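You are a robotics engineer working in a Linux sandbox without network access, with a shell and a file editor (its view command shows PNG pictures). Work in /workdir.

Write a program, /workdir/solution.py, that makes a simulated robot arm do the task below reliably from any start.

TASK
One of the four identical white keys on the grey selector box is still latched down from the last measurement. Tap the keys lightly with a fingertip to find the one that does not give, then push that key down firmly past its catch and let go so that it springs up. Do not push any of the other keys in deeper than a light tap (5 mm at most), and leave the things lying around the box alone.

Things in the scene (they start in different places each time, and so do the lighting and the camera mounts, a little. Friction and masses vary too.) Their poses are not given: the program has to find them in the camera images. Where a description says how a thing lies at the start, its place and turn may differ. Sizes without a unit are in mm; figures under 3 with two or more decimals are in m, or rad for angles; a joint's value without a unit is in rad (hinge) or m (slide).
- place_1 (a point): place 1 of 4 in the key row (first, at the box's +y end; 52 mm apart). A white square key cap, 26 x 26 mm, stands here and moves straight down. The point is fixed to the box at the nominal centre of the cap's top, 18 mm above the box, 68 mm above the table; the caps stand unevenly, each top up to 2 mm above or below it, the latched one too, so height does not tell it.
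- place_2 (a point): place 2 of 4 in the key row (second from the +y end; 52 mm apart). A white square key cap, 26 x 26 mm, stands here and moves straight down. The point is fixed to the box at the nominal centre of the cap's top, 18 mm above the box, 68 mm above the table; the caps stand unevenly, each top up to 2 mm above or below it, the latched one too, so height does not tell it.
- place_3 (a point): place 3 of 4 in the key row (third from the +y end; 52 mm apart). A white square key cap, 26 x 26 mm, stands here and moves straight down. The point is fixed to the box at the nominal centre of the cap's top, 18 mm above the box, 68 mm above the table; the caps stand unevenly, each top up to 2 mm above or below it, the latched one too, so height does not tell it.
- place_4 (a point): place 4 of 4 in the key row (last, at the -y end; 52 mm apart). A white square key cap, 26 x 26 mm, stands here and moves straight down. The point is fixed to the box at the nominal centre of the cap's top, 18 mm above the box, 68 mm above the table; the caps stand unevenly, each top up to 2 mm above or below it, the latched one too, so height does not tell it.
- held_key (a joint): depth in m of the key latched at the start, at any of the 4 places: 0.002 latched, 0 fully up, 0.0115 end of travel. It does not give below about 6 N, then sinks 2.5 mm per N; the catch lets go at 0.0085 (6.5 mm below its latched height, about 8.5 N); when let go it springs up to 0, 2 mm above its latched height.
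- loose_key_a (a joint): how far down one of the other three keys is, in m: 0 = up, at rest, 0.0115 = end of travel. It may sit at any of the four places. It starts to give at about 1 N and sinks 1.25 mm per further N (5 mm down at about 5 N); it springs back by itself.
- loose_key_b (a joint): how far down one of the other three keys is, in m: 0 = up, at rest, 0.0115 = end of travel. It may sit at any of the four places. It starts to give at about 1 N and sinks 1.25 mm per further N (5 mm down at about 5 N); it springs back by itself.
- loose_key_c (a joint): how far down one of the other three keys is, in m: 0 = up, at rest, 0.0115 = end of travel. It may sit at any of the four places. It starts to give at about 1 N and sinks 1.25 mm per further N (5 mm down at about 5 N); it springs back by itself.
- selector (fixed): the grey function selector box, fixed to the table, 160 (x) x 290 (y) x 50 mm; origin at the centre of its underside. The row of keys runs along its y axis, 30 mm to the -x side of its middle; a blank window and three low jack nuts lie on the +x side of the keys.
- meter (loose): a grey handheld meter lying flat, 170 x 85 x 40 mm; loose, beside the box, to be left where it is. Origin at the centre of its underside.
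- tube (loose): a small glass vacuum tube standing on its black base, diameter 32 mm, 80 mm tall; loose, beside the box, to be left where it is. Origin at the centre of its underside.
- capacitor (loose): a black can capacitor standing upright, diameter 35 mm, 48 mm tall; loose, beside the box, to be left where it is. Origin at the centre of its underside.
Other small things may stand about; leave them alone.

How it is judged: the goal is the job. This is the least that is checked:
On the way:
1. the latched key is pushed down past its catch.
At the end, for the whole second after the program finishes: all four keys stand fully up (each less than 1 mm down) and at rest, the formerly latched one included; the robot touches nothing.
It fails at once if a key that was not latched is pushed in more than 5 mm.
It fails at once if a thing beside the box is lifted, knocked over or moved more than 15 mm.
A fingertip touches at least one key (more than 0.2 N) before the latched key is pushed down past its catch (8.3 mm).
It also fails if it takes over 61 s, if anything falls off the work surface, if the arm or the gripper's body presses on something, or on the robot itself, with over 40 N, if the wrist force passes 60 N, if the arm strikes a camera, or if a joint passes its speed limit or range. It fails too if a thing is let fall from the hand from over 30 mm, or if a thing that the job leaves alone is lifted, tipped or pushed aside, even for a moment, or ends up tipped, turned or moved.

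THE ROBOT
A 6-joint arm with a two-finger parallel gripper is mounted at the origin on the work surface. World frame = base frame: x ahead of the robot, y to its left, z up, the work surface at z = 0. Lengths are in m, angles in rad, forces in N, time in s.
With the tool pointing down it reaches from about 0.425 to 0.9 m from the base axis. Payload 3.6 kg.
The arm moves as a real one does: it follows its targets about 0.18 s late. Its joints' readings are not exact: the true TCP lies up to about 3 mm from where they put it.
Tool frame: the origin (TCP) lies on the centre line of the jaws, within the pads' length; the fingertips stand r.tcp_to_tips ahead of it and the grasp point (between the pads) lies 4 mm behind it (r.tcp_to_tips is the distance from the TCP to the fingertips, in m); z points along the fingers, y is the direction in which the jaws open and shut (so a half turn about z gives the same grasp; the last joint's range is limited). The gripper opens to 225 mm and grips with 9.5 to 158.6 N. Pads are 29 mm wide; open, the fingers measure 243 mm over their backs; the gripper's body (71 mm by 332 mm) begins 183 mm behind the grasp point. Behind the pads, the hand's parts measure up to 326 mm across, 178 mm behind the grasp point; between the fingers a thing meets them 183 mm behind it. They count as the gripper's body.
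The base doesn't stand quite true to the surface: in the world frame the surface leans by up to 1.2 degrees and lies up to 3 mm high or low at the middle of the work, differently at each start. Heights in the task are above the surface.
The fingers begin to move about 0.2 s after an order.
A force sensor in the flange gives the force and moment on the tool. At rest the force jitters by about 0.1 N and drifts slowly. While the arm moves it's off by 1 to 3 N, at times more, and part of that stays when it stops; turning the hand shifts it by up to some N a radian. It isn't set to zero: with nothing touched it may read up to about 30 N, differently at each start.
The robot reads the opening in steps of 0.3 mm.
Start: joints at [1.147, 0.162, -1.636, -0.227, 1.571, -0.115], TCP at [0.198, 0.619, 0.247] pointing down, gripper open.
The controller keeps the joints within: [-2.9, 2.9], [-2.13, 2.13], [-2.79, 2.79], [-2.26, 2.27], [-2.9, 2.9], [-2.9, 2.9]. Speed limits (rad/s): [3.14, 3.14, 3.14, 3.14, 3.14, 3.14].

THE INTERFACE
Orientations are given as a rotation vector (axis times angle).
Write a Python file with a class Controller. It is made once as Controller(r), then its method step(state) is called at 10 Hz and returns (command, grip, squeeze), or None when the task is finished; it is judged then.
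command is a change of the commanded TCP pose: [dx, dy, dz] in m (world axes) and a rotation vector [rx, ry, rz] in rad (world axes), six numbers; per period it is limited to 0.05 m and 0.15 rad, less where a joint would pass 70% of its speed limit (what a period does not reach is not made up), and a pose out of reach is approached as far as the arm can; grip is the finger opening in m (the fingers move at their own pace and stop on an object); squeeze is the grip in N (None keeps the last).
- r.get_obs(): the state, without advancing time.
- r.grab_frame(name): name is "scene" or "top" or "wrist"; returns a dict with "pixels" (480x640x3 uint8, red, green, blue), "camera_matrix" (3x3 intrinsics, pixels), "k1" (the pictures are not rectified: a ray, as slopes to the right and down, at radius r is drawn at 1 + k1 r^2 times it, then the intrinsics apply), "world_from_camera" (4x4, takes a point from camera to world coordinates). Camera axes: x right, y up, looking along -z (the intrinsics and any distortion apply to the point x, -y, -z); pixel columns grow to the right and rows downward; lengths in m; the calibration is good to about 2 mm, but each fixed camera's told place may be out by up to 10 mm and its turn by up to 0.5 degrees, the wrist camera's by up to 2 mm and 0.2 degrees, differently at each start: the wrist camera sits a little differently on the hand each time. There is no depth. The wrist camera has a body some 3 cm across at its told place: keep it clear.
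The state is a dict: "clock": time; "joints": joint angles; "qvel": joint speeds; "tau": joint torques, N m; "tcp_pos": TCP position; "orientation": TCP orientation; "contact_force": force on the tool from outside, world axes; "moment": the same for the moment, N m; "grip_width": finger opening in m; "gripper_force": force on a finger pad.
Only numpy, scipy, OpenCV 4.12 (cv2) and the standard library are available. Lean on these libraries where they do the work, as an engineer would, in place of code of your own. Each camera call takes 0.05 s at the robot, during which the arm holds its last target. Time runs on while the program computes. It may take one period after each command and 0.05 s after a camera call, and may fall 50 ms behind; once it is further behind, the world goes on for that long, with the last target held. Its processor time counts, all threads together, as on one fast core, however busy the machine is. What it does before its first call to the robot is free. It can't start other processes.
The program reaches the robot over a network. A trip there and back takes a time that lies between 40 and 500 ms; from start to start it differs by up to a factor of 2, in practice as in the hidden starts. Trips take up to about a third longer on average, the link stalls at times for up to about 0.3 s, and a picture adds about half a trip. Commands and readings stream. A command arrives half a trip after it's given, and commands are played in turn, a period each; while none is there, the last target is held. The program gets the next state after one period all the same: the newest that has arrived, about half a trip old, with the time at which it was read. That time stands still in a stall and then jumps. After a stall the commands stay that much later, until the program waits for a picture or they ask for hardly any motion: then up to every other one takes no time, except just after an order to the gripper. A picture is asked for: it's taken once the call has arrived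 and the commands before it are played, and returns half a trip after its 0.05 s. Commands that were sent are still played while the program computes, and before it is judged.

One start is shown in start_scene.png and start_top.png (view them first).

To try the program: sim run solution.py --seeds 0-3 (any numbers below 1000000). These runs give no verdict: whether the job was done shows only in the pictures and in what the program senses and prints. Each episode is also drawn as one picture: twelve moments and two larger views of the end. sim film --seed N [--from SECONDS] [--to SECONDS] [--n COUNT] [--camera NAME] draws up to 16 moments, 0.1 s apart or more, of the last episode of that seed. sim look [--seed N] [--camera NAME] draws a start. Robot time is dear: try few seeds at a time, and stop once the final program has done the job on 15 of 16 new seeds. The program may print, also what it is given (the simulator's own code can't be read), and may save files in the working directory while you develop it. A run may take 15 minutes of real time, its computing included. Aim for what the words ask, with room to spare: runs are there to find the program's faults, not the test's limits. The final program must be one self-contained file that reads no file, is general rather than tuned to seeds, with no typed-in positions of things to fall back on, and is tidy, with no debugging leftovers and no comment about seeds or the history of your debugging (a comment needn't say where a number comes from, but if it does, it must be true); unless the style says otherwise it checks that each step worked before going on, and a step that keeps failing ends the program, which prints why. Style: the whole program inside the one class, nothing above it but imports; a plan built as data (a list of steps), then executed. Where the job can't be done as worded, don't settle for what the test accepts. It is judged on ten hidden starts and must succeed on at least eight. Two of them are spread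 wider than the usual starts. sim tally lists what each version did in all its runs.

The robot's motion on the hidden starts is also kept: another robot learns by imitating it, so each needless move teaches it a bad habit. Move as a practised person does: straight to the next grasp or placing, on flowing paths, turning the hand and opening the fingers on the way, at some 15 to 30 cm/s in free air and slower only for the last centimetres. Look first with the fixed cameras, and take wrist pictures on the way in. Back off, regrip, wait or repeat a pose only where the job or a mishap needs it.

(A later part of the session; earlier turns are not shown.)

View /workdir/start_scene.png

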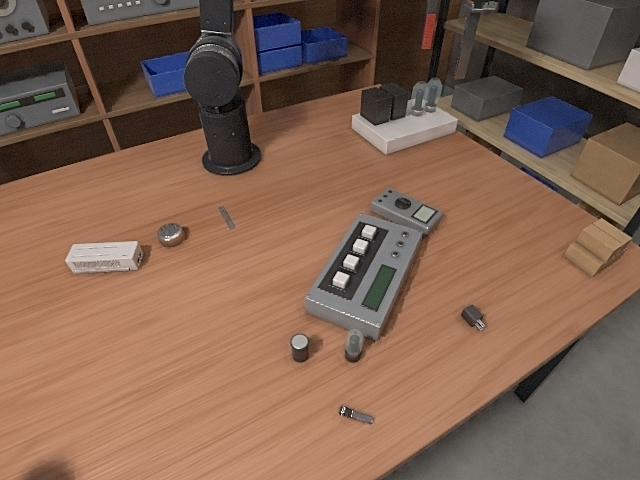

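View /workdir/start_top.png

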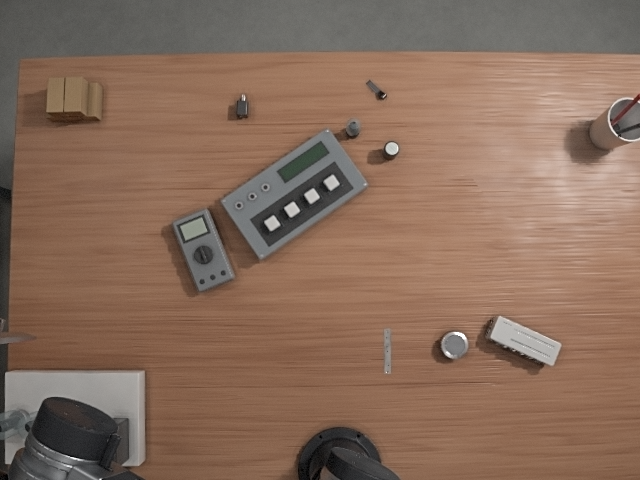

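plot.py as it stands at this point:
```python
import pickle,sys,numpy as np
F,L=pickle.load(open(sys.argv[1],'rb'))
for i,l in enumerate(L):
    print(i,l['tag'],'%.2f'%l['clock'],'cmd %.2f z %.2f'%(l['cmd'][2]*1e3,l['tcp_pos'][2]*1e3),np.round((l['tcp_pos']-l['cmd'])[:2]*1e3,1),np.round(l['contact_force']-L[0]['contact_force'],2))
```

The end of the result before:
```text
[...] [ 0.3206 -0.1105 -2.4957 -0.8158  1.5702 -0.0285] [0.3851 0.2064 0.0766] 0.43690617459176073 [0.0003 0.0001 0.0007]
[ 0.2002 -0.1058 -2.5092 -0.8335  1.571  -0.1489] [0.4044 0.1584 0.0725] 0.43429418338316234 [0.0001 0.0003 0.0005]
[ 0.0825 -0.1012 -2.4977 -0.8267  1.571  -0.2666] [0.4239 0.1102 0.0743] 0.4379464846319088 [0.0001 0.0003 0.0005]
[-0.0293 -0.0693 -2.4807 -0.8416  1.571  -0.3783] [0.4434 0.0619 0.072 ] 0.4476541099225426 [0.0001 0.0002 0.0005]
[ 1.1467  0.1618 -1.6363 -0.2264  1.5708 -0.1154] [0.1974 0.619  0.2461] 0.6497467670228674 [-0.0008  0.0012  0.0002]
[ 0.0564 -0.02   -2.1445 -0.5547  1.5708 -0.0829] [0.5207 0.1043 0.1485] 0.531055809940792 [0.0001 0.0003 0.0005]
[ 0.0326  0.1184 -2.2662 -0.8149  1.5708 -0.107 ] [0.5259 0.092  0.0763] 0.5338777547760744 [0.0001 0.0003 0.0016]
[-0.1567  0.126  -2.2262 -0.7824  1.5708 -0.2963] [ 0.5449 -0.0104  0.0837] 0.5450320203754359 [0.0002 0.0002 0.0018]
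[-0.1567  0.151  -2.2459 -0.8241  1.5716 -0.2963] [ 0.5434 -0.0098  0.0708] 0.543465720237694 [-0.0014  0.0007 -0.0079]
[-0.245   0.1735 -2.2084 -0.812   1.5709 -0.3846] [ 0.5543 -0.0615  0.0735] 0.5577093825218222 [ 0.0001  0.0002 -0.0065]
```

```bash
cd /workdir; cat > solution.py <<'E'
import cv2
import numpy as np
from scipy.spatial.transform import Rotation


class Controller:
    """Finds the latched key by tapping along the row, then pushes it past its catch.

    The plan is a list of steps. Each step is a generator that yields one motion command
    per period and raises Failure when its own check shows that it did not work.
    Units are m, rad, N and s; heights of keys are kept as the TCP's height on touching them.
    """

    class Failure(Exception):
        """A step did not work; the message says why."""

    PERIOD = 0.1
    ATTEMPTS = 3
    UP = np.array([0.0, 0.0, 1.0])
    SQUEEZE = 15.0

    # The key row.
    KEY_OFFSETS = 0.052 * np.array([1.5, 0.5, -0.5, -1.5])
    CAP_HEIGHT = 0.068
    CAP_RADIUS = 0.0145         # of a disc with a cap's area
    HEIGHT_DOUBT = 0.012        # uneven caps, leaning surface and joint errors together
    CAP_SPREAD = 0.004          # largest step between two caps
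    SURFACE_SLOPE = 0.021
    MIN_MATCH = 0.65

    # Motion in free air.
    SPEED = 0.28
    ACCELERATION = 0.5
    HOP_HEIGHT = 0.014

    # Tapping.
    TAP_STEP = 0.0007           # per period
    TAP_LEAD = 0.0029           # how far the target may run below the cap's highest possible top
    CREEP_STEP = 0.0002
    CREEP_LIMIT = 0.001
    LOOSE_PRELOAD = 0.9
    LOOSE_STIFFNESS = 800.0
    TOUCH_FORCE = 1.8
    LATCHED_FORCE = 4.9
    GIVE_TRAVEL = 0.00035

    # Unlatching; depths count from the latched cap's top.
    PRESS_STEP = 0.0014         # per period
    PRESS_TARGET = 0.0085
    PAST_CATCH = 0.0071
    PRESS_FORCE_LIMIT = 18.0
    RISE_STEP = 0.0006          # per period
    SPRING_UP = 0.002

    def __init__(self, r):
        self.r = r
        self.state = None
        self.target = None          # commanded TCP position
        self.attitude = None        # commanded TCP orientation
        self.row_centre = None
        self.row_yaw = None
        self.tops = {}              # place -> height at which its cap was felt
        self.latched = None         # place of the latched key
        self.free_height = None     # lowest height of the last tap with nothing touched
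        self.force_zero = 0.0
        self.presses = 0

        places = list(range(len(self.KEY_OFFSETS)))
        self.plan = [
            ("find the key row", self.find_row, ()),
            ("move in over the row", self.move_in, ()),
            ("sight the keys", self.sight_keys, ()),
            # Taps are skipped once the latched key is found; the way back is a second chance.
            *[(f"tap key {p + 1}", self.try_key, (p,)) for p in places + places[::-1]],
            ("unlatch the key", self.unlatch, ()),
            ("lift away", self.lift_away, ()),
        ]
        self.commands = self.execute()

    # ---------------------------------------------------------------- executing the plan

    def step(self, state):
        self.state = state
        if self.target is None:
            self.target = np.array(state["tcp_pos"], float)
            self.attitude = Rotation.from_rotvec(state["orientation"])
        command = next(self.commands, None)
        return None if command is None else (command, 0.0, self.SQUEEZE)

    def execute(self):
        for name, action, arguments in self.plan:
            for attempt in range(1, self.ATTEMPTS + 1):
                try:
                    yield from action(*arguments)
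                    break
                except self.Failure as failure:
                    reason = failure
                    print(f"{name}, attempt {attempt}: {reason}")
            else:
                print(f"Stopped, could not {name}: {reason}")
                if self.row_centre is not None:
                    yield from self.glide([self.target + 0.05 * self.UP])
                return
        print(f"Done: key {self.latched + 1} was latched and has sprung up.")

    # ---------------------------------------------------------------- steps

    def find_row(self):
        """Rough place and turn of the row from a fixed camera."""
        middle = np.array([0.6, 0.0, self.CAP_HEIGHT])
        yaws = np.radians(np.arange(-90, 90, 3))
        for camera in ("top", "scene"):
            match, centre, yaw = self.match_row(camera, middle, (0.36, 0.55), 0.003, yaws)
            if match >= self.MIN_MATCH:
                self.row_centre, self.row_yaw = centre, yaw
                return
        yield self.aim(self.target)
        raise self.Failure("no fixed camera shows four keys in a row")

    def move_in(self):
        """Go to just short of the first key, where the fingers hide none of the caps."""
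        viewpoint = self.along_row(self.KEY_OFFSETS[0] + 0.045) + 0.075 * self.UP
        yield from self.glide([viewpoint], self.tool_down())
        if self.state["grip_width"] > 0.005:
            yield from self.hold_until(lambda: self.state["grip_width"] <= 0.005,
                                       "the fingers did not close")

    def sight_keys(self):
        """Exact place and turn of the row from the wrist camera."""
        yaws = self.row_yaw + np.radians(np.arange(-6, 6.1, 0.5))
        match, centre, yaw = self.match_row("wrist", self.row_centre, (0.07, 0.14), 0.001, yaws)
        if match < self.MIN_MATCH:
            yield from self.glide([self.target + 0.02 * self.UP])
            raise self.Failure("the wrist camera does not show the four keys")
        self.row_centre, self.row_yaw = centre, yaw

    def try_key(self, place):
        if self.latched is not None:
            return
        self.tops[place], resists = yield from self.tap(place, self.highest_top(place))
        if resists:
            self.latched = place
        print(f"Key {place + 1} {'does not give' if resists else 'gives'}.")

    def unlatch(self):
        """Push on from the tap, let go, and feel whether the cap follows the finger up."""
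        if self.latched is None:
            raise self.Failure("every key gave way to a light tap")
        top = self.tops[self.latched]
        if self.presses:
            felt, _ = yield from self.tap(self.latched, top + 2 * self.SPRING_UP)
            if felt > top + self.SPRING_UP / 2:
                return
            top = self.tops[self.latched] = felt
        self.presses += 1
        yield from self.press(top)
        yield from self.let_go(top)

    def lift_away(self):
        clear = self.tops[self.latched] + 0.01
        yield from self.glide([self.target + 0.06 * self.UP])
        yield from self.hold_until(lambda: self.height() > clear, "the finger is still on the key")

    # ---------------------------------------------------------------- touch

    def tap(self, place, ceiling):
        """Come down on a key whose top is below `ceiling`; return (its top, whether it resists).

        Readings arrive late, so the target never runs more than TAP_LEAD below the highest
        top that they still allow. That bounds the depth however slow the link is.
        """
        yield from self.arc_to(place, ceiling + 0.001)
        samples = []                # (height, raw force), one per new reading
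        touches = []                # (height, force) since the finger met the cap
        clock, creep, force = None, 0.0, 0.0
        self.free_height = ceiling
        deadline = self.state["clock"] + 12.0
        while self.state["clock"] < deadline:
            z = self.height()
            if self.state["clock"] != clock:
                clock = self.state["clock"]
                stuck = bool(samples) and abs(samples[-1][0] - z) < 0.00005
                creep = min(creep + self.CREEP_STEP, self.CREEP_LIMIT) if stuck else 0.0
                samples.append((z, self.state["contact_force"][2]))
                if not touches:
                    above = [f for h, f in samples if h > z + 0.0015] or [samples[0][1]]
                    self.force_zero = np.median(above[-8:])
                force = self.force() if z < ceiling + 0.003 else 0.0
                if force < self.TOUCH_FORCE:
                    touches, self.free_height = [], z
                else:
                    touches.append((z, force))
                verdict = self.judge_tap(touches)
                if verdict:
                    return verdict
            if z < ceiling - 2.5 * self.HEIGHT_DOUBT:
                raise self.Failure("no key was felt where one was seen")
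            floor = min(z + self.loose_depth(force), ceiling) - self.TAP_LEAD - creep
            yield self.lower(self.TAP_STEP, floor)
        raise self.Failure("the tap told nothing")

    def judge_tap(self, touches):
        """(top, resists) once the readings in contact are conclusive, else None."""
        if len(touches) < 2:
            return None
        heights, forces = np.array(touches).T
        if forces[-2:].min() > self.LATCHED_FORCE:
            return (self.free_height + heights[0]) / 2, True
        if forces[-1] < self.LATCHED_FORCE and heights[0] - heights[-1] > self.GIVE_TRAVEL:
            return heights[-1] + self.loose_depth(forces[-1]), False
        return None

    def press(self, top):
        """Push the cap down to between its catch and its end of travel."""
        floor = top - self.PRESS_TARGET
        deadline = self.state["clock"] + 5.0
        waited = 0
        while self.height() > top - self.PAST_CATCH:
            if self.force() > self.PRESS_FORCE_LIMIT:
                return
            if self.state["clock"] > deadline:
                raise self.Failure("the key did not go down past its catch")
            waited += self.target[2] <= floor + 1e-9
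            if waited > 12:
                floor, waited = floor - 0.0005, 0
            yield self.lower(self.PRESS_STEP, floor)

    def let_go(self, top):
        """Rise off the key. Only a freed cap still pushes on the finger above its latched top."""
        proof_height = self.free_height + 0.0003
        deadline = self.state["clock"] + 6.0
        while self.height() < top + 1.5 * self.SPRING_UP and self.state["clock"] < deadline:
            if self.height() > proof_height and self.force() > self.LATCHED_FORCE / 2:
                return
            rise = np.clip(top - 0.001 - self.target[2], self.RISE_STEP, 0.0025)
            yield self.aim(self.target + rise * self.UP)
        raise self.Failure("the cap was not felt to spring up")

    def highest_top(self, place):
        """Upper bound on a cap's top, tightened by the caps felt so far."""
        bounds = [top + self.CAP_SPREAD
                  + self.SURFACE_SLOPE * abs(self.KEY_OFFSETS[place] - self.KEY_OFFSETS[other])
                  for other, top in self.tops.items()]
        return min(bounds, default=self.CAP_HEIGHT + self.r.tcp_to_tips + self.HEIGHT_DOUBT)

    def loose_depth(self, force):
        return max(0.0, (force - self.LOOSE_PRELOAD) / self.LOOSE_STIFFNESS)

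    def height(self):
        return self.state["tcp_pos"][2]

    def force(self):
        return self.state["contact_force"][2] - self.force_zero

    # ---------------------------------------------------------------- motion

    def along_row(self, offset):
        return self.row_centre + offset * np.array([-np.sin(self.row_yaw), np.cos(self.row_yaw), 0])

    def tool_down(self):
        return Rotation.from_euler("xyz", [np.pi, 0.0, self.row_yaw])

    def aim(self, position, attitude=None):
        """The command that takes the target to a new pose."""
        attitude = self.attitude if attitude is None else attitude
        command = np.r_[position - self.target, (attitude * self.attitude.inv()).as_rotvec()]
        self.target, self.attitude = position, attitude
        return command

    def lower(self, step, floor):
        return self.aim(self.target - np.clip(self.target[2] - floor, 0.0, step) * self.UP)

    def hold_until(self, condition, complaint):
        deadline = self.state["clock"] + 2.0
        while not condition():
            if self.state["clock"] > deadline:
                raise self.Failure(complaint)
            yield self.aim(self.target)

    def arc_to(self, place, height):
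        """Arc over to a key and arrive going straight down, so that the joints' friction
        is taken up before the tap begins."""
        goal = np.r_[self.along_row(self.KEY_OFFSETS[place])[:2], height]
        crest = height + self.HOP_HEIGHT
        if self.target[2] < crest:
            path = [np.r_[self.target[:2], crest + 0.004], np.r_[goal[:2], crest], goal]
        else:
            path = [np.r_[goal[:2], (self.target[2] + height) / 2], goal]
        yield from self.glide(path, self.tool_down(), self.TAP_STEP / self.PERIOD)

    def glide(self, points, attitude=None, end_speed=0.0):
        """Follow the Bezier curve from the target through the control points, turning on the way."""
        u = (1 - np.cos(np.linspace(0, np.pi, 200)))[:, None] / 2
        curve = [self.target, *points]
        while len(curve) > 1:
            curve = [(1 - u) * a + u * b for a, b in zip(curve, curve[1:])]
        curve = curve[0]
        pieces = np.linalg.norm(np.diff(curve, axis=0), axis=1) + 1e-9
        done = np.r_[0.0, np.cumsum(pieces)]
        speed = np.sqrt(np.minimum(2 * self.ACCELERATION * done,
                                   2 * self.ACCELERATION * (done[-1] - done) + end_speed ** 2))
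        speed = np.minimum(speed, self.SPEED)
        times = np.r_[0.0, np.cumsum(2 * pieces / (speed[1:] + speed[:-1]))]

        start = self.attitude
        turn = np.zeros(3) if attitude is None else (attitude * start.inv()).as_rotvec()
        periods = int(np.ceil(max(times[-1] / self.PERIOD, np.linalg.norm(turn) / 0.1)))
        for t in np.linspace(0.0, times[-1], periods + 1)[1:]:
            position = np.array([np.interp(t, times, axis) for axis in curve.T])
            share = np.interp(t, times, done) / done[-1]
            yield self.aim(position, Rotation.from_rotvec(share * turn) * start)

    # ---------------------------------------------------------------- vision

    def match_row(self, camera, middle, half_size, cell, yaws):
        """Take a picture and find the row in it: (match from -1 to 1, centre, yaw).

        The picture is resampled onto the plane of the cap tops, where every cap is a
        bright spot of known size and the four lie at known spacing.
        """
        frame = self.r.grab_frame(camera)
        xs, ys = (np.arange(-half, half, cell) for half in half_size)
        grid = middle + xs[:, None, None] * [1, 0, 0] + ys[None, :, None] * [0, 1, 0]
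        whiteness = frame["pixels"].min(axis=2)
        view = cv2.remap(whiteness, self.project(frame, grid), None, cv2.INTER_LINEAR)

        margin = int(0.026 / cell)
        span = np.arange(-margin, margin + 1) * cell
        spot = np.clip((self.CAP_RADIUS - np.hypot(span[:, None], span)) / 0.004 + 0.5, 0, 1)
        view = cv2.copyMakeBorder(view, *[margin] * 4, cv2.BORDER_REPLICATE)
        caps = cv2.matchTemplate(np.float32(view), np.float32(spot), cv2.TM_CCOEFF_NORMED)

        candidates = []
        for yaw in yaws:
            shifts = [np.array([[1, 0, -k * np.cos(yaw)], [0, 1, k * np.sin(yaw)]])
                      for k in self.KEY_OFFSETS / cell]
            row = sum(cv2.warpAffine(caps, shift, caps.shape[::-1]) for shift in shifts)
            _, peak, _, (j, i) = cv2.minMaxLoc(row)
            candidates.append((peak / len(shifts), grid[i, j], yaw))
        return max(candidates, key=lambda candidate: candidate[0])

    @staticmethod
    def project(frame, points):
        """Pixel coordinates of world points."""
        pose, intrinsics = np.asarray(frame["world_from_camera"]), np.asarray(frame["camera_matrix"])
        local = (points - pose[:3, 3]) @ pose[:3, :3]
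        slopes = local[..., :2] * [1, -1] / -local[..., 2:]
        slopes *= 1 + frame["k1"] * (slopes ** 2).sum(axis=-1, keepdims=True)
        return np.float32(slopes * np.diag(intrinsics)[:2] + intrinsics[:2, 2])
E
cat > wrap.txt <<'E'

import pickle
_Base=Controller
class Controller(_Base):
    def __init__(s,r):
        super().__init__(r); s.log=[]; s.tag=''; s.fr=[]
    def step(s,st):
        out=super().step(st)
        g=s.commands; n=[]
        while g is not None and getattr(g,'gi_frame',None): n.append(g.gi_code.co_name); g=g.gi_yieldfrom
        s.log.append(dict(st,cmd=s.target.copy(),tag=n[-1] if n else 'end',f0=s.force_zero))
        if out is None:
            name='d/r_%d_%d.pkl'%(s.row_centre[0]*1e3,s.row_centre[1]*1e3)
            pickle.dump(s.log,open(name,'wb'));print(name)
        return out
    def match_row(s,*a):
        o=super().match_row(*a);print(a[0],'%.2f'%o[0],np.round(o[1],4),'%.1f'%np.degrees(o[2]));return o
    def tap(s,p,c):
        t=s.state['clock'];o=yield from super().tap(p,c)
        print(' tap',p,'ceil %.1f top %.1f free %.1f F %.1f  t %.1f-%.1f'%(c*1e3,o[0]*1e3,s.free_height*1e3,s.force(),t,s.state['clock']));s.log[-1]['top']=o;return o
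    def let_go(s,top):
        yield from super().let_go(top)
        print(' proof at +%.2f F %.1f; deepest %.2f'%((s.height()-top)*1e3,s.force(),(top-min(l['tcp_pos'][2] for l in s.log[-25:]))*1e3))
E
cat > plot.py <<'E'
import pickle,sys,numpy as np
L=pickle.load(open(sys.argv[1],'rb'))
for i,l in enumerate(L):
    print(i,l['tag'],'%.2f'%l['clock'],'cmd %.2f z %.2f'%(l['cmd'][2]*1e3,l['tcp_pos'][2]*1e3),np.round((l['tcp_pos']-l['cmd'])[:2]*1e3,1),'F %.2f'%(l['contact_force'][2]-l['f0']))
E
cat > off.py <<'E'
import pickle,numpy as np,time
from solution import Controller
class R: 
    def grab_frame(s,n): return s.F[n]
r=R();c=Controller(r)
for q in (0,1):
    r.F,_=pickle.load(open(f'd/q{q}.pkl','rb'))
    for cam in('scene','top'):
        t=time.process_time();o=c.match_row(cam,np.array([.6,0,.068]),(.36,.55),.003,np.radians(np.arange(-90,90,3)));print(cam,o,time.process_time()-t)
    for cam in('w0','w1','k0','k1','k2','k3'):
        print(cam,c.match_row(cam,o[1],(.07,.14),.001,o[2]+np.radians(np.arange(-6,6.1,.5))))
E
python3 off.py; cat solution.py wrap.txt > dev.py; sim run dev.py --seeds 2-4
```

```text
scene (0.6719931364059448, array([0.423, 0.128, 0.068]), np.float64(0.3665191429188092)) 0.17611373900000005
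top (0.9096754789352417, array([0.408, 0.146, 0.068]), np.float64(0.3665191429188092)) 0.165058221
w0 (0.9134089946746826, array([0.414, 0.134, 0.068]), np.float64(0.38397243543875254))
w1 (0.9141538143157959, array([0.414, 0.134, 0.068]), np.float64(0.38397243543875254))
k0 (0.6841229200363159, array([0.415, 0.135, 0.068]), np.float64(0.3665191429188092))
k1 (0.6761761903762817, array([0.414, 0.134, 0.068]), np.float64(0.38397243543875254))
k2 (0.6389148831367493, array([0.413, 0.134, 0.068]), np.float64(0.39269908169872414))
k3 (0.6159651279449463, array([0.392, 0.181, 0.068]), np.float64(0.39269908169872414))
scene (0.8594503402709961, array([0.528, 0.02 , 0.068]), np.float64(0.15707963267948966)) 0.1553561590000001
top (0.8959961533546448, array([0.549, 0.017, 0.068]), np.float64(0.15707963267948966)) 0.1623100609999999
w0 (0.9069753885269165, array([0.54 , 0.015, 0.068]), np.float64(0.1832595714594046))
w1 (0.9036059379577637, array([0.54 , 0.015, 0.068]), np.float64(0.1832595714594046))
k0 (0.7203934192657471, array([0.54 , 0.015, 0.068]), np.float64(0.16580627893946132))
k1 (0.7316977381706238, array([0.539, 0.015, 0.068]), np.float64(0.17453292519943295))
k2 (0.7293986678123474, array([0.539, 0.015, 0.068]), np.float64(0.1832595714594046))
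k3 (0.7069823145866394, array([0.538, 0.015, 0.068]), np.float64(0.19198621771937624))
seed 2: ran (14.47 s, 0.05 s of it while the program computed)
  peaks (forces smoothed over 0.04 s; joint_speed as a share of its limit): {'wrist_N': 11.78, 'joint_speed': 0.18}
  printed:
    top 0.90 [ 0.516 -0.046  0.068] 3.0
    wrist 0.90 [ 0.507 -0.047  0.068] 3.0
     tap 0 ceil 88.0 top 73.2 free 72.9 F 2.1  t 3.2-7.3
    Key 1 gives.
     tap 1 ceil 78.3 top 72.7 free 73.0 F 6.7  t 7.3-9.8
    Key 2 does not give.
     proof at +0.97 F 4.8; deepest 7.82
    Done: key 2 was latched and has sprung up.
    d/r_507_-46.pkl
seed 3: ran (16.69 s, 0.06 s of it while the program computed)
  peaks (forces smoothed over 0.04 s; joint_speed as a share of its limit): {'wrist_N': 12.31, 'joint_speed': 0.17}
  printed:
    top 0.90 [ 0.525 -0.013  0.068] 9.0
    wrist 0.91 [ 0.526 -0.002  0.068] 9.0
     tap 0 ceil 88.0 top 71.3 free 70.3 F 2.7  t 3.0-7.4
    Key 1 gives.
     tap 1 ceil 76.4 top 72.8 free 72.1 F 2.3  t 7.4-9.6
    Key 2 gives.
     tap 2 ceil 77.4 top 71.5 free 71.7 F 6.6  t 9.6-12.1
    Key 3 does not give.
     proof at +0.61 F 5.0; deepest 7.55
    Done: key 3 was latched and has sprung up.
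    d/r_526_-1.pkl
seed 4: ran (14.01 s, 0.05 s of it while the program computed)
  peaks (forces smoothed over 0.04 s; joint_speed as a share of its limit): {'wrist_N': 12.39, 'joint_speed': 0.15}
  printed:
    top 0.90 [0.558 0.053 0.068] -15.0
    wrist 0.90 [0.566 0.052 0.068] -13.0
     tap 0 ceil 88.0 top 77.7 free 77.0 F 2.3  t 3.0-6.6
    Key 1 gives.
     tap 1 ceil 82.8 top 77.4 free 77.8 F 6.9  t 6.6-9.3
    Key 2 does not give.
     proof at +0.93 F 4.9; deepest 7.84
    Done: key 2 was latched and has sprung up.
    d/r_566_52.pkl
seed 2 drawn, picture: /workdir/pics/film_6_2.png
seed 3 drawn, picture: /workdir/pics/film_6_3.png
seed 4 drawn, picture: /workdir/pics/film_6_4.png
3 run
```

```bash
cd /workdir; python3 plot.py d/r_526_-1.pkl | tail -n +22
```

View /workdir/pics/film_6_3.png

```text
21 glide 2.27 cmd 157.45 z 175.75 [-47.7  81.6] F -0.57
22 glide 2.38 cmd 153.05 z 173.36 [-46.4  80.7] F 2.23
23 glide 2.47 cmd 149.43 z 169.70 [-44.4  77.6] F 1.13
24 glide 2.58 cmd 146.62 z 164.88 [-37.9  66.8] F -0.67
25 glide 2.67 cmd 144.61 z 160.45 [-30.8  54.9] F -1.10
26 glide 2.77 cmd 143.40 z 155.68 [-23.9  41.4] F 1.02
27 glide 2.88 cmd 143.00 z 150.49 [-16.9  26.1] F 0.10
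28 glide 2.98 cmd 141.76 z 146.16 [-12.4  16.5] F -1.43
29 glide 3.24 cmd 137.93 z 143.45 [-3.2  7.5] F 0.29
30 glide 3.33 cmd 131.15 z 143.27 [-3.9 13.7] F 0.72
31 glide 3.44 cmd 120.63 z 142.87 [-4.3 20.9] F 0.69
32 glide 3.52 cmd 108.18 z 142.76 [-2.9 25.6] F 0.49
33 glide 3.64 cmd 98.15 z 137.40 [-1.  22.4] F 2.65
34 glide 3.75 cmd 91.62 z 126.45 [-0.6 15.2] F 1.39
35 glide 3.84 cmd 89.00 z 116.62 [0.6 8.9] F 0.72
36 tap 3.93 cmd 88.30 z 107.43 [1.5 4.4] F 0.00
37 tap 4.04 cmd 87.60 z 98.68 [1.9 1.6] F -0.85
38 tap 4.13 cmd 86.90 z 93.67 [1.4 0.7] F -0.95
39 tap 4.24 cmd 86.20 z 90.68 [0.9 0.4] F 0.20
40 tap 4.33 cmd 85.50 z 89.36 [0.7 0.3] F 0.19
41 tap 4.43 cmd 85.10 z 88.34 [0.5 0.3] F 0.87
42 tap 4.54 cmd 84.49 z 87.39 [0.4 0.3] F 0.60
43 tap 4.64 cmd 83.79 z 86.61 [0.3 0.3] F 0.60
44 tap 4.72 cmd 83.19 z 86.09 [0.2 0.3] F 0.31
45 tap 4.84 cmd 82.49 z 85.39 [0.2 0.3] F 0.28
46 tap 4.94 cmd 81.84 z 84.74 [0.2 0.3] F 0.01
47 tap 5.04 cmd 81.17 z 84.07 [0.1 0.3] F 0.16
48 tap 5.13 cmd 80.57 z 83.47 [0.2 0.2] F 0.10
49 tap 5.24 cmd 79.89 z 82.79 [0.2 0.3] F 0.21
50 tap 5.34 cmd 79.19 z 82.08 [0.1 0.3] F 0.02
51 tap 5.45 cmd 78.49 z 81.38 [0.1 0.3] F 0.34
52 tap 5.54 cmd 77.90 z 80.80 [0.2 0.3] F -0.25
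53 tap 5.64 cmd 77.21 z 80.11 [0.1 0.3] F 0.08
54 tap 5.74 cmd 76.53 z 79.43 [0.1 0.2] F 0.38
55 tap 5.84 cmd 75.88 z 78.78 [0.1 0.3] F 0.19
56 tap 5.93 cmd 75.27 z 78.17 [0.1 0.3] F 0.10
57 tap 6.04 cmd 74.57 z 77.45 [0.1 0.3] F 0.28
58 tap 6.14 cmd 73.87 z 76.77 [0.1 0.3] F -0.06
59 tap 6.25 cmd 73.20 z 76.10 [0.1 0.3] F 0.31
60 tap 6.34 cmd 72.59 z 75.49 [0.2 0.3] F 0.03
61 tap 6.44 cmd 71.89 z 74.78 [0.1 0.3] F 0.00
62 tap 6.54 cmd 71.24 z 74.14 [0.1 0.3] F 0.10
63 tap 6.64 cmd 70.57 z 73.47 [0.1 0.3] F 0.33
64 tap 6.72 cmd 70.02 z 72.92 [0.2 0.3] F 0.14
65 tap 6.85 cmd 69.32 z 72.09 [0.1 0.3] F -0.11
66 tap 6.93 cmd 68.67 z 71.57 [0.2 0.3] F 0.83
67 tap 7.03 cmd 68.37 z 70.99 [0.2 0.3] F 1.13
68 tap 7.14 cmd 68.07 z 70.30 [0.2 0.3] F 1.43
69 tap 7.24 cmd 68.07 z 69.67 [0.2 0.3] F 2.00
70 tap 7.32 cmd 68.07 z 69.37 [0.3 0.3] F 2.30
71 glide 7.42 cmd 70.08 z 68.96 [0.2 0.4] F 2.74
72 glide 7.54 cmd 75.89 z 68.75 [-0.  2.] F 2.87
73 glide 7.64 cmd 83.22 z 68.72 [-1.1  8.6] F 2.64
74 glide 7.75 cmd 87.78 z 68.69 [-3.2 21.7] F 4.03
75 glide 7.84 cmd 87.63 z 69.09 [-8.4 34.9] F 0.34
76 glide 7.92 cmd 84.39 z 73.32 [-10.4  41.6] F -0.78
77 glide 8.04 cmd 79.90 z 81.44 [-7.6 36.1] F 0.52
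78 glide 8.13 cmd 77.35 z 85.07 [-4.8 25.6] F 0.85
79 tap 8.23 cmd 76.65 z 85.85 [-2.9 14.2] F 0.00
80 tap 8.33 cmd 75.95 z 85.28 [-0.9  6.2] F -0.38
81 tap 8.44 cmd 75.25 z 84.29 [3.  1.8] F -0.10
82 tap 8.54 cmd 74.55 z 81.93 [3.2 0.5] F -0.42
83 tap 8.64 cmd 73.85 z 79.25 [2.  0.2] F -0.24
84 tap 8.74 cmd 73.45 z 77.47 [1.2 0.2] F -0.09
85 tap 8.84 cmd 73.27 z 76.17 [0.7 0.2] F -0.01
86 tap 8.94 cmd 72.57 z 75.20 [0.5 0.2] F 0.13
87 tap 9.04 cmd 71.87 z 74.52 [0.3 0.3] F 0.15
88 tap 9.14 cmd 71.17 z 74.03 [0.2 0.2] F 0.13
89 tap 9.24 cmd 70.61 z 73.51 [0.2 0.2] F 0.30
90 tap 9.33 cmd 70.00 z 72.90 [0.2 0.2] F 0.34
91 tap 9.45 cmd 70.00 z 72.14 [0.2 0.2] F 1.57
92 tap 9.54 cmd 69.96 z 71.60 [0.2 0.2] F 1.91
93 glide 9.63 cmd 71.96 z 71.09 [0.2 0.3] F 2.31
94 glide 9.73 cmd 77.70 z 70.79 [-0.  2.] F 2.62
95 glide 9.84 cmd 84.78 z 70.71 [-1.1  8.8] F 2.37
96 glide 9.94 cmd 89.04 z 70.70 [-3.2 21.9] F 3.74
97 glide 10.04 cmd 88.73 z 70.79 [-8.5 35.2] F -0.47
98 glide 10.12 cmd 85.46 z 74.95 [-10.4  41.9] F -1.55
99 glide 10.24 cmd 80.98 z 82.89 [-7.5 36.1] F 0.86
100 glide 10.34 cmd 78.44 z 86.60 [-4.5 24.5] F -0.46
101 tap 10.44 cmd 77.74 z 88.20 [-2.3 13.3] F 0.00
102 tap 10.54 cmd 77.04 z 85.54 [-1.6  5.8] F -1.49
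103 tap 10.64 cmd 76.34 z 83.91 [1.3 1.7] F -1.86
104 tap 10.74 cmd 75.64 z 82.70 [3.1 0.2] F -1.77
105 tap 10.84 cmd 74.94 z 81.00 [ 2.9 -0.2] F -0.21
106 tap 10.94 cmd 74.54 z 78.97 [ 1.8 -0. ] F 0.39
107 tap 11.04 cmd 74.54 z 77.52 [1.1 0.1] F 0.51
108 tap 11.08 cmd 74.14 z 77.04 [0.9 0.1] F -0.28
109 tap 11.23 cmd 73.44 z 75.71 [0.4 0.2] F 0.26
110 tap 11.34 cmd 72.74 z 75.32 [0.3 0.2] F 0.24
111 tap 11.44 cmd 72.04 z 74.94 [0.2 0.2] F 0.13
112 tap 11.54 cmd 71.49 z 74.39 [0.2 0.2] F 0.34
113 tap 11.65 cmd 70.79 z 73.66 [0.2 0.2] F 0.19
114 tap 11.74 cmd 70.13 z 73.03 [0.1 0.2] F -0.14
115 tap 11.83 cmd 69.54 z 72.44 [0.1 0.2] F -0.18
116 tap 11.94 cmd 68.84 z 71.74 [0.1 0.2] F 0.07
117 tap 12.05 cmd 68.84 z 71.20 [0.2 0.2] F 6.08
118 press 12.14 cmd 67.44 z 70.71 [0.3 0.1] F 6.56
119 press 12.24 cmd 66.04 z 70.09 [0.3 0.2] F 6.76
120 press 12.33 cmd 64.64 z 69.70 [0.3 0.2] F 7.01
121 press 12.44 cmd 63.24 z 68.86 [0.3 0.2] F 7.28
122 press 12.53 cmd 62.97 z 67.83 [0.3 0.2] F 7.85
123 press 12.63 cmd 62.97 z 66.48 [0.3 0.2] F 8.10
124 press 12.74 cmd 62.97 z 65.14 [0.4 0.2] F 8.24
125 let_go 12.84 cmd 65.47 z 64.33 [0.4 0.2] F 8.76
126 let_go 12.93 cmd 67.97 z 64.01 [0.4 0.2] F 8.69
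127 let_go 13.04 cmd 70.47 z 63.93 [0.3 0.2] F 8.70
128 let_go 13.13 cmd 71.07 z 63.92 [0.3 0.2] F 9.04
129 let_go 13.25 cmd 71.67 z 64.17 [-0.2  0.3] F 9.07
130 let_go 13.34 cmd 72.27 z 65.29 [-1.   0.4] F 8.80
131 let_go 13.44 cmd 72.87 z 66.57 [-1.1  0.4] F 7.70
132 let_go 13.54 cmd 73.47 z 67.35 [-1.2  0.4] F 6.72
133 let_go 13.64 cmd 74.07 z 67.94 [-1.3  0.5] F 7.32
134 let_go 13.74 cmd 74.67 z 68.52 [-1.4  0.5] F 6.75
135 let_go 13.84 cmd 75.27 z 69.06 [-1.5  0.5] F 6.57
136 let_go 13.93 cmd 75.87 z 69.50 [-1.6  0.5] F 6.52
137 let_go 14.04 cmd 76.47 z 70.11 [-1.6  0.5] F 6.29
138 let_go 14.13 cmd 77.07 z 70.57 [-1.7  0.6] F 5.83
139 let_go 14.24 cmd 77.67 z 71.15 [-1.8  0.6] F 5.22
140 let_go 14.34 cmd 78.27 z 71.67 [-1.9  0.6] F 5.06
141 glide 14.43 cmd 80.72 z 72.08 [-2.   0.6] F 5.03
142 glide 14.54 cmd 88.07 z 72.68 [-2.1  0.6] F 4.86
143 glide 14.64 cmd 100.31 z 73.33 [-2.2  0.7] F 4.19
144 glide 14.74 cmd 116.23 z 74.04 [-3.8  0.9] F -2.62
145 glide 14.82 cmd 128.48 z 78.45 [-3.9  1. ] F -2.33
146 glide 14.93 cmd 135.82 z 89.86 [-2.1  0.6] F -0.77
147 glide 14.93 cmd 138.27 z 89.86 [-2.1  0.6] F -0.77
148 end 14.93 cmd 138.27 z 89.86 [-2.1  0.6] F -0.77
```

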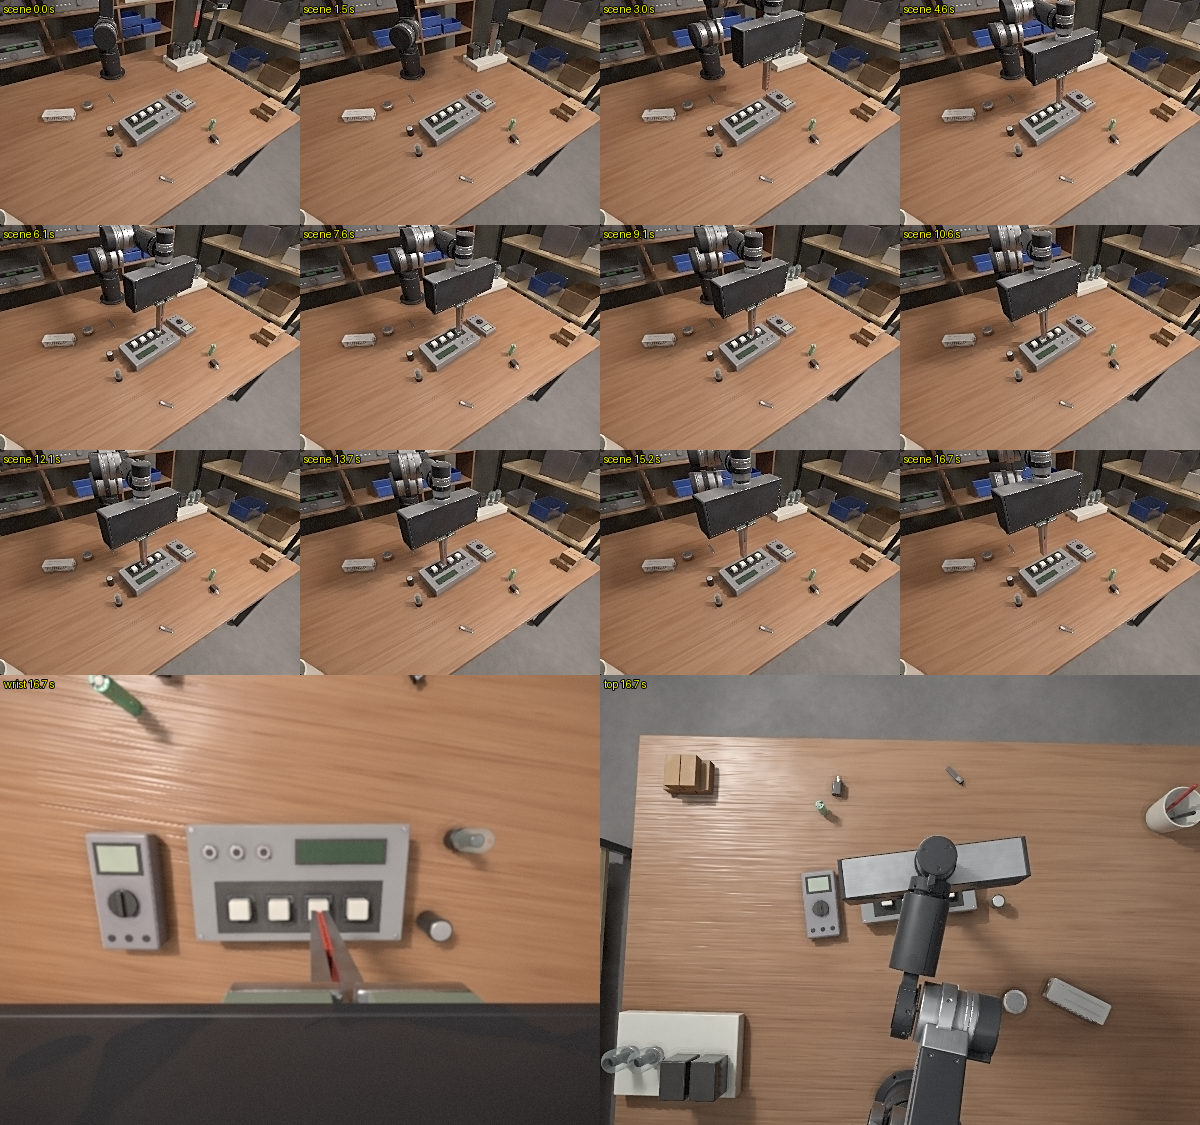

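```bash
cd /workdir; cat > zero.py <<'E'
import pickle,glob,numpy as np,itertools
for fn in sorted(glob.glob('d/r_*')):
    L=pickle.load(open(fn,'rb'));out=[]
    for k,g in itertools.groupby(range(len(L)),lambda i:L[i]['tag']):
        g=list(g)
        if k!='tap':continue
        f=[L[i]['contact_force'][2] for i in g[:-5] if L[i]['clock']>L[i-1]['clock'] and np.linalg.norm(L[i]['tcp_pos']-L[i-1]['tcp_pos'])/(L[i]['clock']-L[i-1]['clock'])<.011]
        out.append('n%d %.2f±%.2f used %.2f'%(len(f),np.median(f) if f else 0,np.std(f) if f else 0,L[g[-1]]['f0']))
    print(fn,out)
E
python3 zero.py
cat > probe3.py <<'E'
from_=None
import numpy as np
class Controller:
    def __init__(s,r): s.p=None;s.i=0
    def step(s,st):
        if s.p is None:s.p=st['tcp_pos'].copy();s.a=s.p.copy()
        s.i+=1;d=np.array([np.cos(.5),np.sin(.5),0])
        if s.i<=20:q=s.a+(d*.45+[0,0,.15]-s.a)*s.i/20
        elif s.i<=44:q=d*(.45-.005*(s.i-20))+[0,0,.15]
        else:q=s.p
        if s.i>22 and s.i%3==0:print(np.hypot(*q[:2]).round(3),np.hypot(*st['tcp_pos'][:2]).round(4),st['tcp_pos'][2].round(4),st['joints'].round(2))
        if s.i>51:return None
        c=np.r_[q-s.p,0,0,-.04*(s.i<=20)];s.p=q;return c,0.,15
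E
sim run probe3.py --seeds 5
```

```text
d/r_507_-46.pkl ['n22 -18.29±0.26 used -18.41', 'n5 -18.63±0.26 used -18.66']
d/r_526_-1.pkl ['n25 0.88±0.18 used 0.99', 'n2 0.69±0.03 used 0.62', 'n4 0.74±0.12 used 0.67']
d/r_566_52.pkl ['n18 -4.05±0.19 used -4.11', 'n6 -4.13±0.19 used -4.22']
seed 5: ran (6.48 s)
  peaks (forces smoothed over 0.04 s; joint_speed as a share of its limit): {'wrist_N': 4.03, 'joint_speed': 0.16}
  printed:
    0.43 0.4519 0.1546 [ 0.38 -0.23 -2.3  -0.49  1.57 -0.11]
    0.415 0.4401 0.1518 [ 0.33 -0.26 -2.33 -0.5   1.57 -0.13]
    0.4 0.4243 0.1511 [ 0.32 -0.31 -2.36 -0.48  1.57 -0.14]
    0.385 0.4091 0.1507 [ 0.32 -0.35 -2.38 -0.46  1.57 -0.15]
    0.37 0.394 0.1506 [ 0.31 -0.4  -2.4  -0.44  1.57 -0.15]
    0.355 0.3789 0.1506 [ 0.3  -0.45 -2.43 -0.41  1.57 -0.16]
    0.34 0.3639 0.1506 [ 0.29 -0.5  -2.45 -0.38  1.57 -0.17]
    0.33 0.3485 0.1506 [ 0.28 -0.55 -2.46 -0.34  1.57 -0.18]
    0.33 0.3342 0.1505 [ 0.27 -0.6  -2.48 -0.3   1.57 -0.19]
    0.33 0.3304 0.1505 [ 0.27 -0.62 -2.48 -0.29  1.57 -0.19]
seed 5 drawn, picture: /workdir/pics/film_7_5.png
1 run
```

```bash
cd /workdir; python3 - <<'E'
s=open('solution.py').read()
def rep(a,b):
    global s
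    assert s.count(a)==1,a
    s=s.replace(a,b)
rep("    MIN_MATCH = 0.65\n","    MIN_MATCH = 0.5             # of the worst of the four caps\n")
rep("    HOP_HEIGHT = 0.014\n","    ARC_ACCELERATION = 0.35\n    HOP_HEIGHT = 0.011\n")
rep("    CREEP_STEP =","    CALM_SPEED = 0.012          # below it the force readings are steady\n    CREEP_STEP =")
rep("PRESS_TARGET = 0.0085","PRESS_TARGET = 0.0087")
rep("PAST_CATCH = 0.0071","PAST_CATCH = 0.0074")
rep("        self.force_zero = 0.0\n","        self.calm_forces = []       # latest readings taken in slow motion with nothing touched\n        self.force_zero = 0.0\n")
rep("(0.07, 0.14), 0.001","(0.13, 0.14), 0.001")
a=s.index("        samples = []  ");b=s.index("                force = self.force() if z")
s=s[:a]+'''        calm = []                   # (height, raw force) in slow motion, not yet known to be free
        touches = []                # (height, force) since the finger met the cap
        previous, creep, force = self.state, 0.0, 0.0
        self.free_height = ceiling
        deadline = self.state["clock"] + 12.0
        while self.state["clock"] < deadline:
            z = self.height()
            elapsed = self.state["clock"] - previous["clock"]
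            if elapsed > 0:
                velocity = (self.state["tcp_pos"] - previous["tcp_pos"]) / elapsed
                previous = self.state
                stuck = abs(velocity[2]) < 0.0005
                creep = min(creep + self.CREEP_STEP, self.CREEP_LIMIT) if stuck else 0.0
                if np.linalg.norm(velocity) < self.CALM_SPEED:
                    calm.append((z, self.state["contact_force"][2]))
                if not touches:
                    self.update_zero(calm, ceiling)
'''+s[b:]
rep('''    def judge_tap(''','''    def update_zero(self, calm, ceiling):
        """Zero the force on calm readings that were taken clear of the cap."""
        while calm and calm[0][0] > min(self.height() + 0.0015, ceiling):
            self.calm_forces = self.calm_forces[-7:] + [calm.pop(0)[1]]
        if self.calm_forces:
            self.force_zero = np.median(self.calm_forces)
        elif self.height() > ceiling:
            self.force_zero = self.state["contact_force"][2]

    def judge_tap(''')
rep('''            path = [np.r_[self.target[:2], crest + 0.004], np.r_[goal[:2], crest], goal]
''','''            path = 2 * [np.r_[self.target[:2], crest]] + 2 * [np.r_[goal[:2], crest]] + [goal]
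''')
rep("self.tool_down(), self.TAP_STEP / self.PERIOD)","self.tool_down(), self.TAP_STEP / self.PERIOD,\n                              self.ARC_ACCELERATION)")
rep("end_speed=0.0):","end_speed=0.0, acceleration=ACCELERATION):")
rep('''np.minimum(2 * self.ACCELERATION * done,
                                   2 * self.ACCELERATION * (done''','''np.minimum(2 * acceleration * done,
                                   2 * acceleration * (done''')
rep('''            row = sum(cv2.warpAffine(caps, shift, caps.shape[::-1]) for shift in shifts)
            _, peak, _, (j, i) = cv2.minMaxLoc(row)
            candidates.append((peak / len(shifts), grid[i, j], yaw))
        return max(candidates, key=lambda candidate: candidate[0])
''','''            layers = [cv2.warpAffine(caps, shift, caps.shape[::-1]) for shift in shifts]
            _, total, _, (j, i) = cv2.minMaxLoc(sum(layers))
            candidates.append((total, min(layer[i, j] for layer in layers), grid[i, j], yaw))
        return max(candidates, key=lambda candidate: candidate[0])[1:]
''')
rep("(match from -1 to 1, centre, yaw)","(worst cap's match, centre, yaw)")
open('solution.py','w').write(s)
E
python3 off.py
cat > stat.py <<'E'
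import pickle,glob,sys,numpy as np,itertools
for fn in sys.argv[1:]:
    L=pickle.load(open(fn,'rb'));o=[]
    for i,l in enumerate(L):
        if 'top' in l and not l['top'][1]:
            W=L[i:i+12];o.append('%.1f'%((l['top'][0]-min(w['tcp_pos'][2] for w in W[:8]))*1e3))
    print(fn,'loose depth mm',o)
E
mv stat.py depth.py
# fault A: first press too shallow.  fault B: 0.4 s extra link delay
cat solution.py wrap.txt > devA.py; cat >> devA.py <<'E'
    def press(s,top):
        if s.presses==1: s.PRESS_TARGET,s.PAST_CATCH=.0062,.005
        else: s.PRESS_TARGET,s.PAST_CATCH=_Base.PRESS_TARGET,_Base.PAST_CATCH
        yield from super().press(top)
E
cat solution.py wrap.txt > devB.py; cat >> devB.py <<'E'
_B2=Controller
class Controller(_B2):
    q=()
    def step(s,st):
        s.q=(s.q+(st,))[-5:]
        return super().step(s.q[0])
E
sim run devA.py --seeds 6; sim run devB.py --seeds 7; python3 depth.py d/r_*
```

```text
scene (np.float32(0.6208278), array([0.423, 0.128, 0.068]), np.float64(0.3665191429188092)) 0.12373236300000001
top (np.float32(0.8971467), array([0.408, 0.146, 0.068]), np.float64(0.3665191429188092)) 0.18694755400000007
w0 (np.float32(0.8745656), array([0.414, 0.134, 0.068]), np.float64(0.38397243543875254))
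w1 (np.float32(0.8754746), array([0.414, 0.134, 0.068]), np.float64(0.38397243543875254))
k0 (np.float32(0.061274488), array([0.415, 0.135, 0.068]), np.float64(0.3665191429188092))
k1 (np.float32(0.052803583), array([0.414, 0.134, 0.068]), np.float64(0.38397243543875254))
k2 (np.float32(-0.0020241593), array([0.413, 0.134, 0.068]), np.float64(0.39269908169872414))
k3 (np.float32(0.11787318), array([0.392, 0.181, 0.068]), np.float64(0.39269908169872414))
scene (np.float32(0.8344914), array([0.528, 0.02 , 0.068]), np.float64(0.15707963267948966)) 0.18225856299999998
top (np.float32(0.8880197), array([0.549, 0.017, 0.068]), np.float64(0.15707963267948966)) 0.1847674640000001
w0 (np.float32(0.8822144), array([0.54 , 0.015, 0.068]), np.float64(0.1832595714594046))
w1 (np.float32(0.8783399), array([0.54 , 0.015, 0.068]), np.float64(0.1832595714594046))
k0 (np.float32(0.2792052), array([0.54 , 0.015, 0.068]), np.float64(0.16580627893946132))
k1 (np.float32(0.26048028), array([0.539, 0.015, 0.068]), np.float64(0.17453292519943295))
k2 (np.float32(0.2877368), array([0.539, 0.015, 0.068]), np.float64(0.1832595714594046))
k3 (np.float32(0.2477667), array([0.538, 0.015, 0.068]), np.float64(0.19198621771937624))
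seed 6: ran (19.57 s, 0.06 s of it while the program computed)
  peaks (forces smoothed over 0.04 s; joint_speed as a share of its limit): {'wrist_N': 12.1, 'joint_speed': 0.17}
  printed:
    top 0.88 [ 0.642 -0.109  0.068] 9.0
    wrist 0.85 [ 0.645 -0.106  0.068] 9.5
     tap 0 ceil 88.0 top 76.4 free 75.6 F 2.6  t 3.5-7.3
    Key 1 gives.
     tap 1 ceil 81.5 top 74.6 free 74.9 F 6.2  t 7.3-10.0
    Key 2 does not give.
    unlatch the key, attempt 1: the cap was not felt to spring up
     tap 1 ceil 78.6 top 75.1 free 75.3 F 6.8  t 12.6-14.5
     proof at +1.01 F 4.3; deepest 7.91
    Done: key 2 was latched and has sprung up.
    d/r_645_-105.pkl
seed 6 drawn, picture: /workdir/pics/film_8_6.png
1 run
seed 7: ran (14.67 s)
  peaks (forces smoothed over 0.04 s; joint_speed as a share of its limit): {'wrist_N': 12.06, 'joint_speed': 0.17}
  printed:
    top 0.84 [0.501 0.002 0.068] -9.0
    wrist 0.87 [0.504 0.005 0.068] -7.0
     tap 0 ceil 88.0 top 75.8 free 76.0 F 6.1  t 2.5-8.6
    Key 1 does not give.
     proof at +0.48 F 4.4; deepest 7.93
    Done: key 1 was latched and has sprung up.
    d/r_504_5.pkl
seed 7 drawn, picture: /workdir/pics/film_9_7.png
1 run
d/r_504_5.pkl loose depth mm []
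d/r_507_-46.pkl loose depth mm ['2.0']
d/r_526_-1.pkl loose depth mm ['2.6', '2.1']
d/r_566_52.pkl loose depth mm ['2.4']
d/r_645_-105.pkl loose depth mm ['3.0']
```

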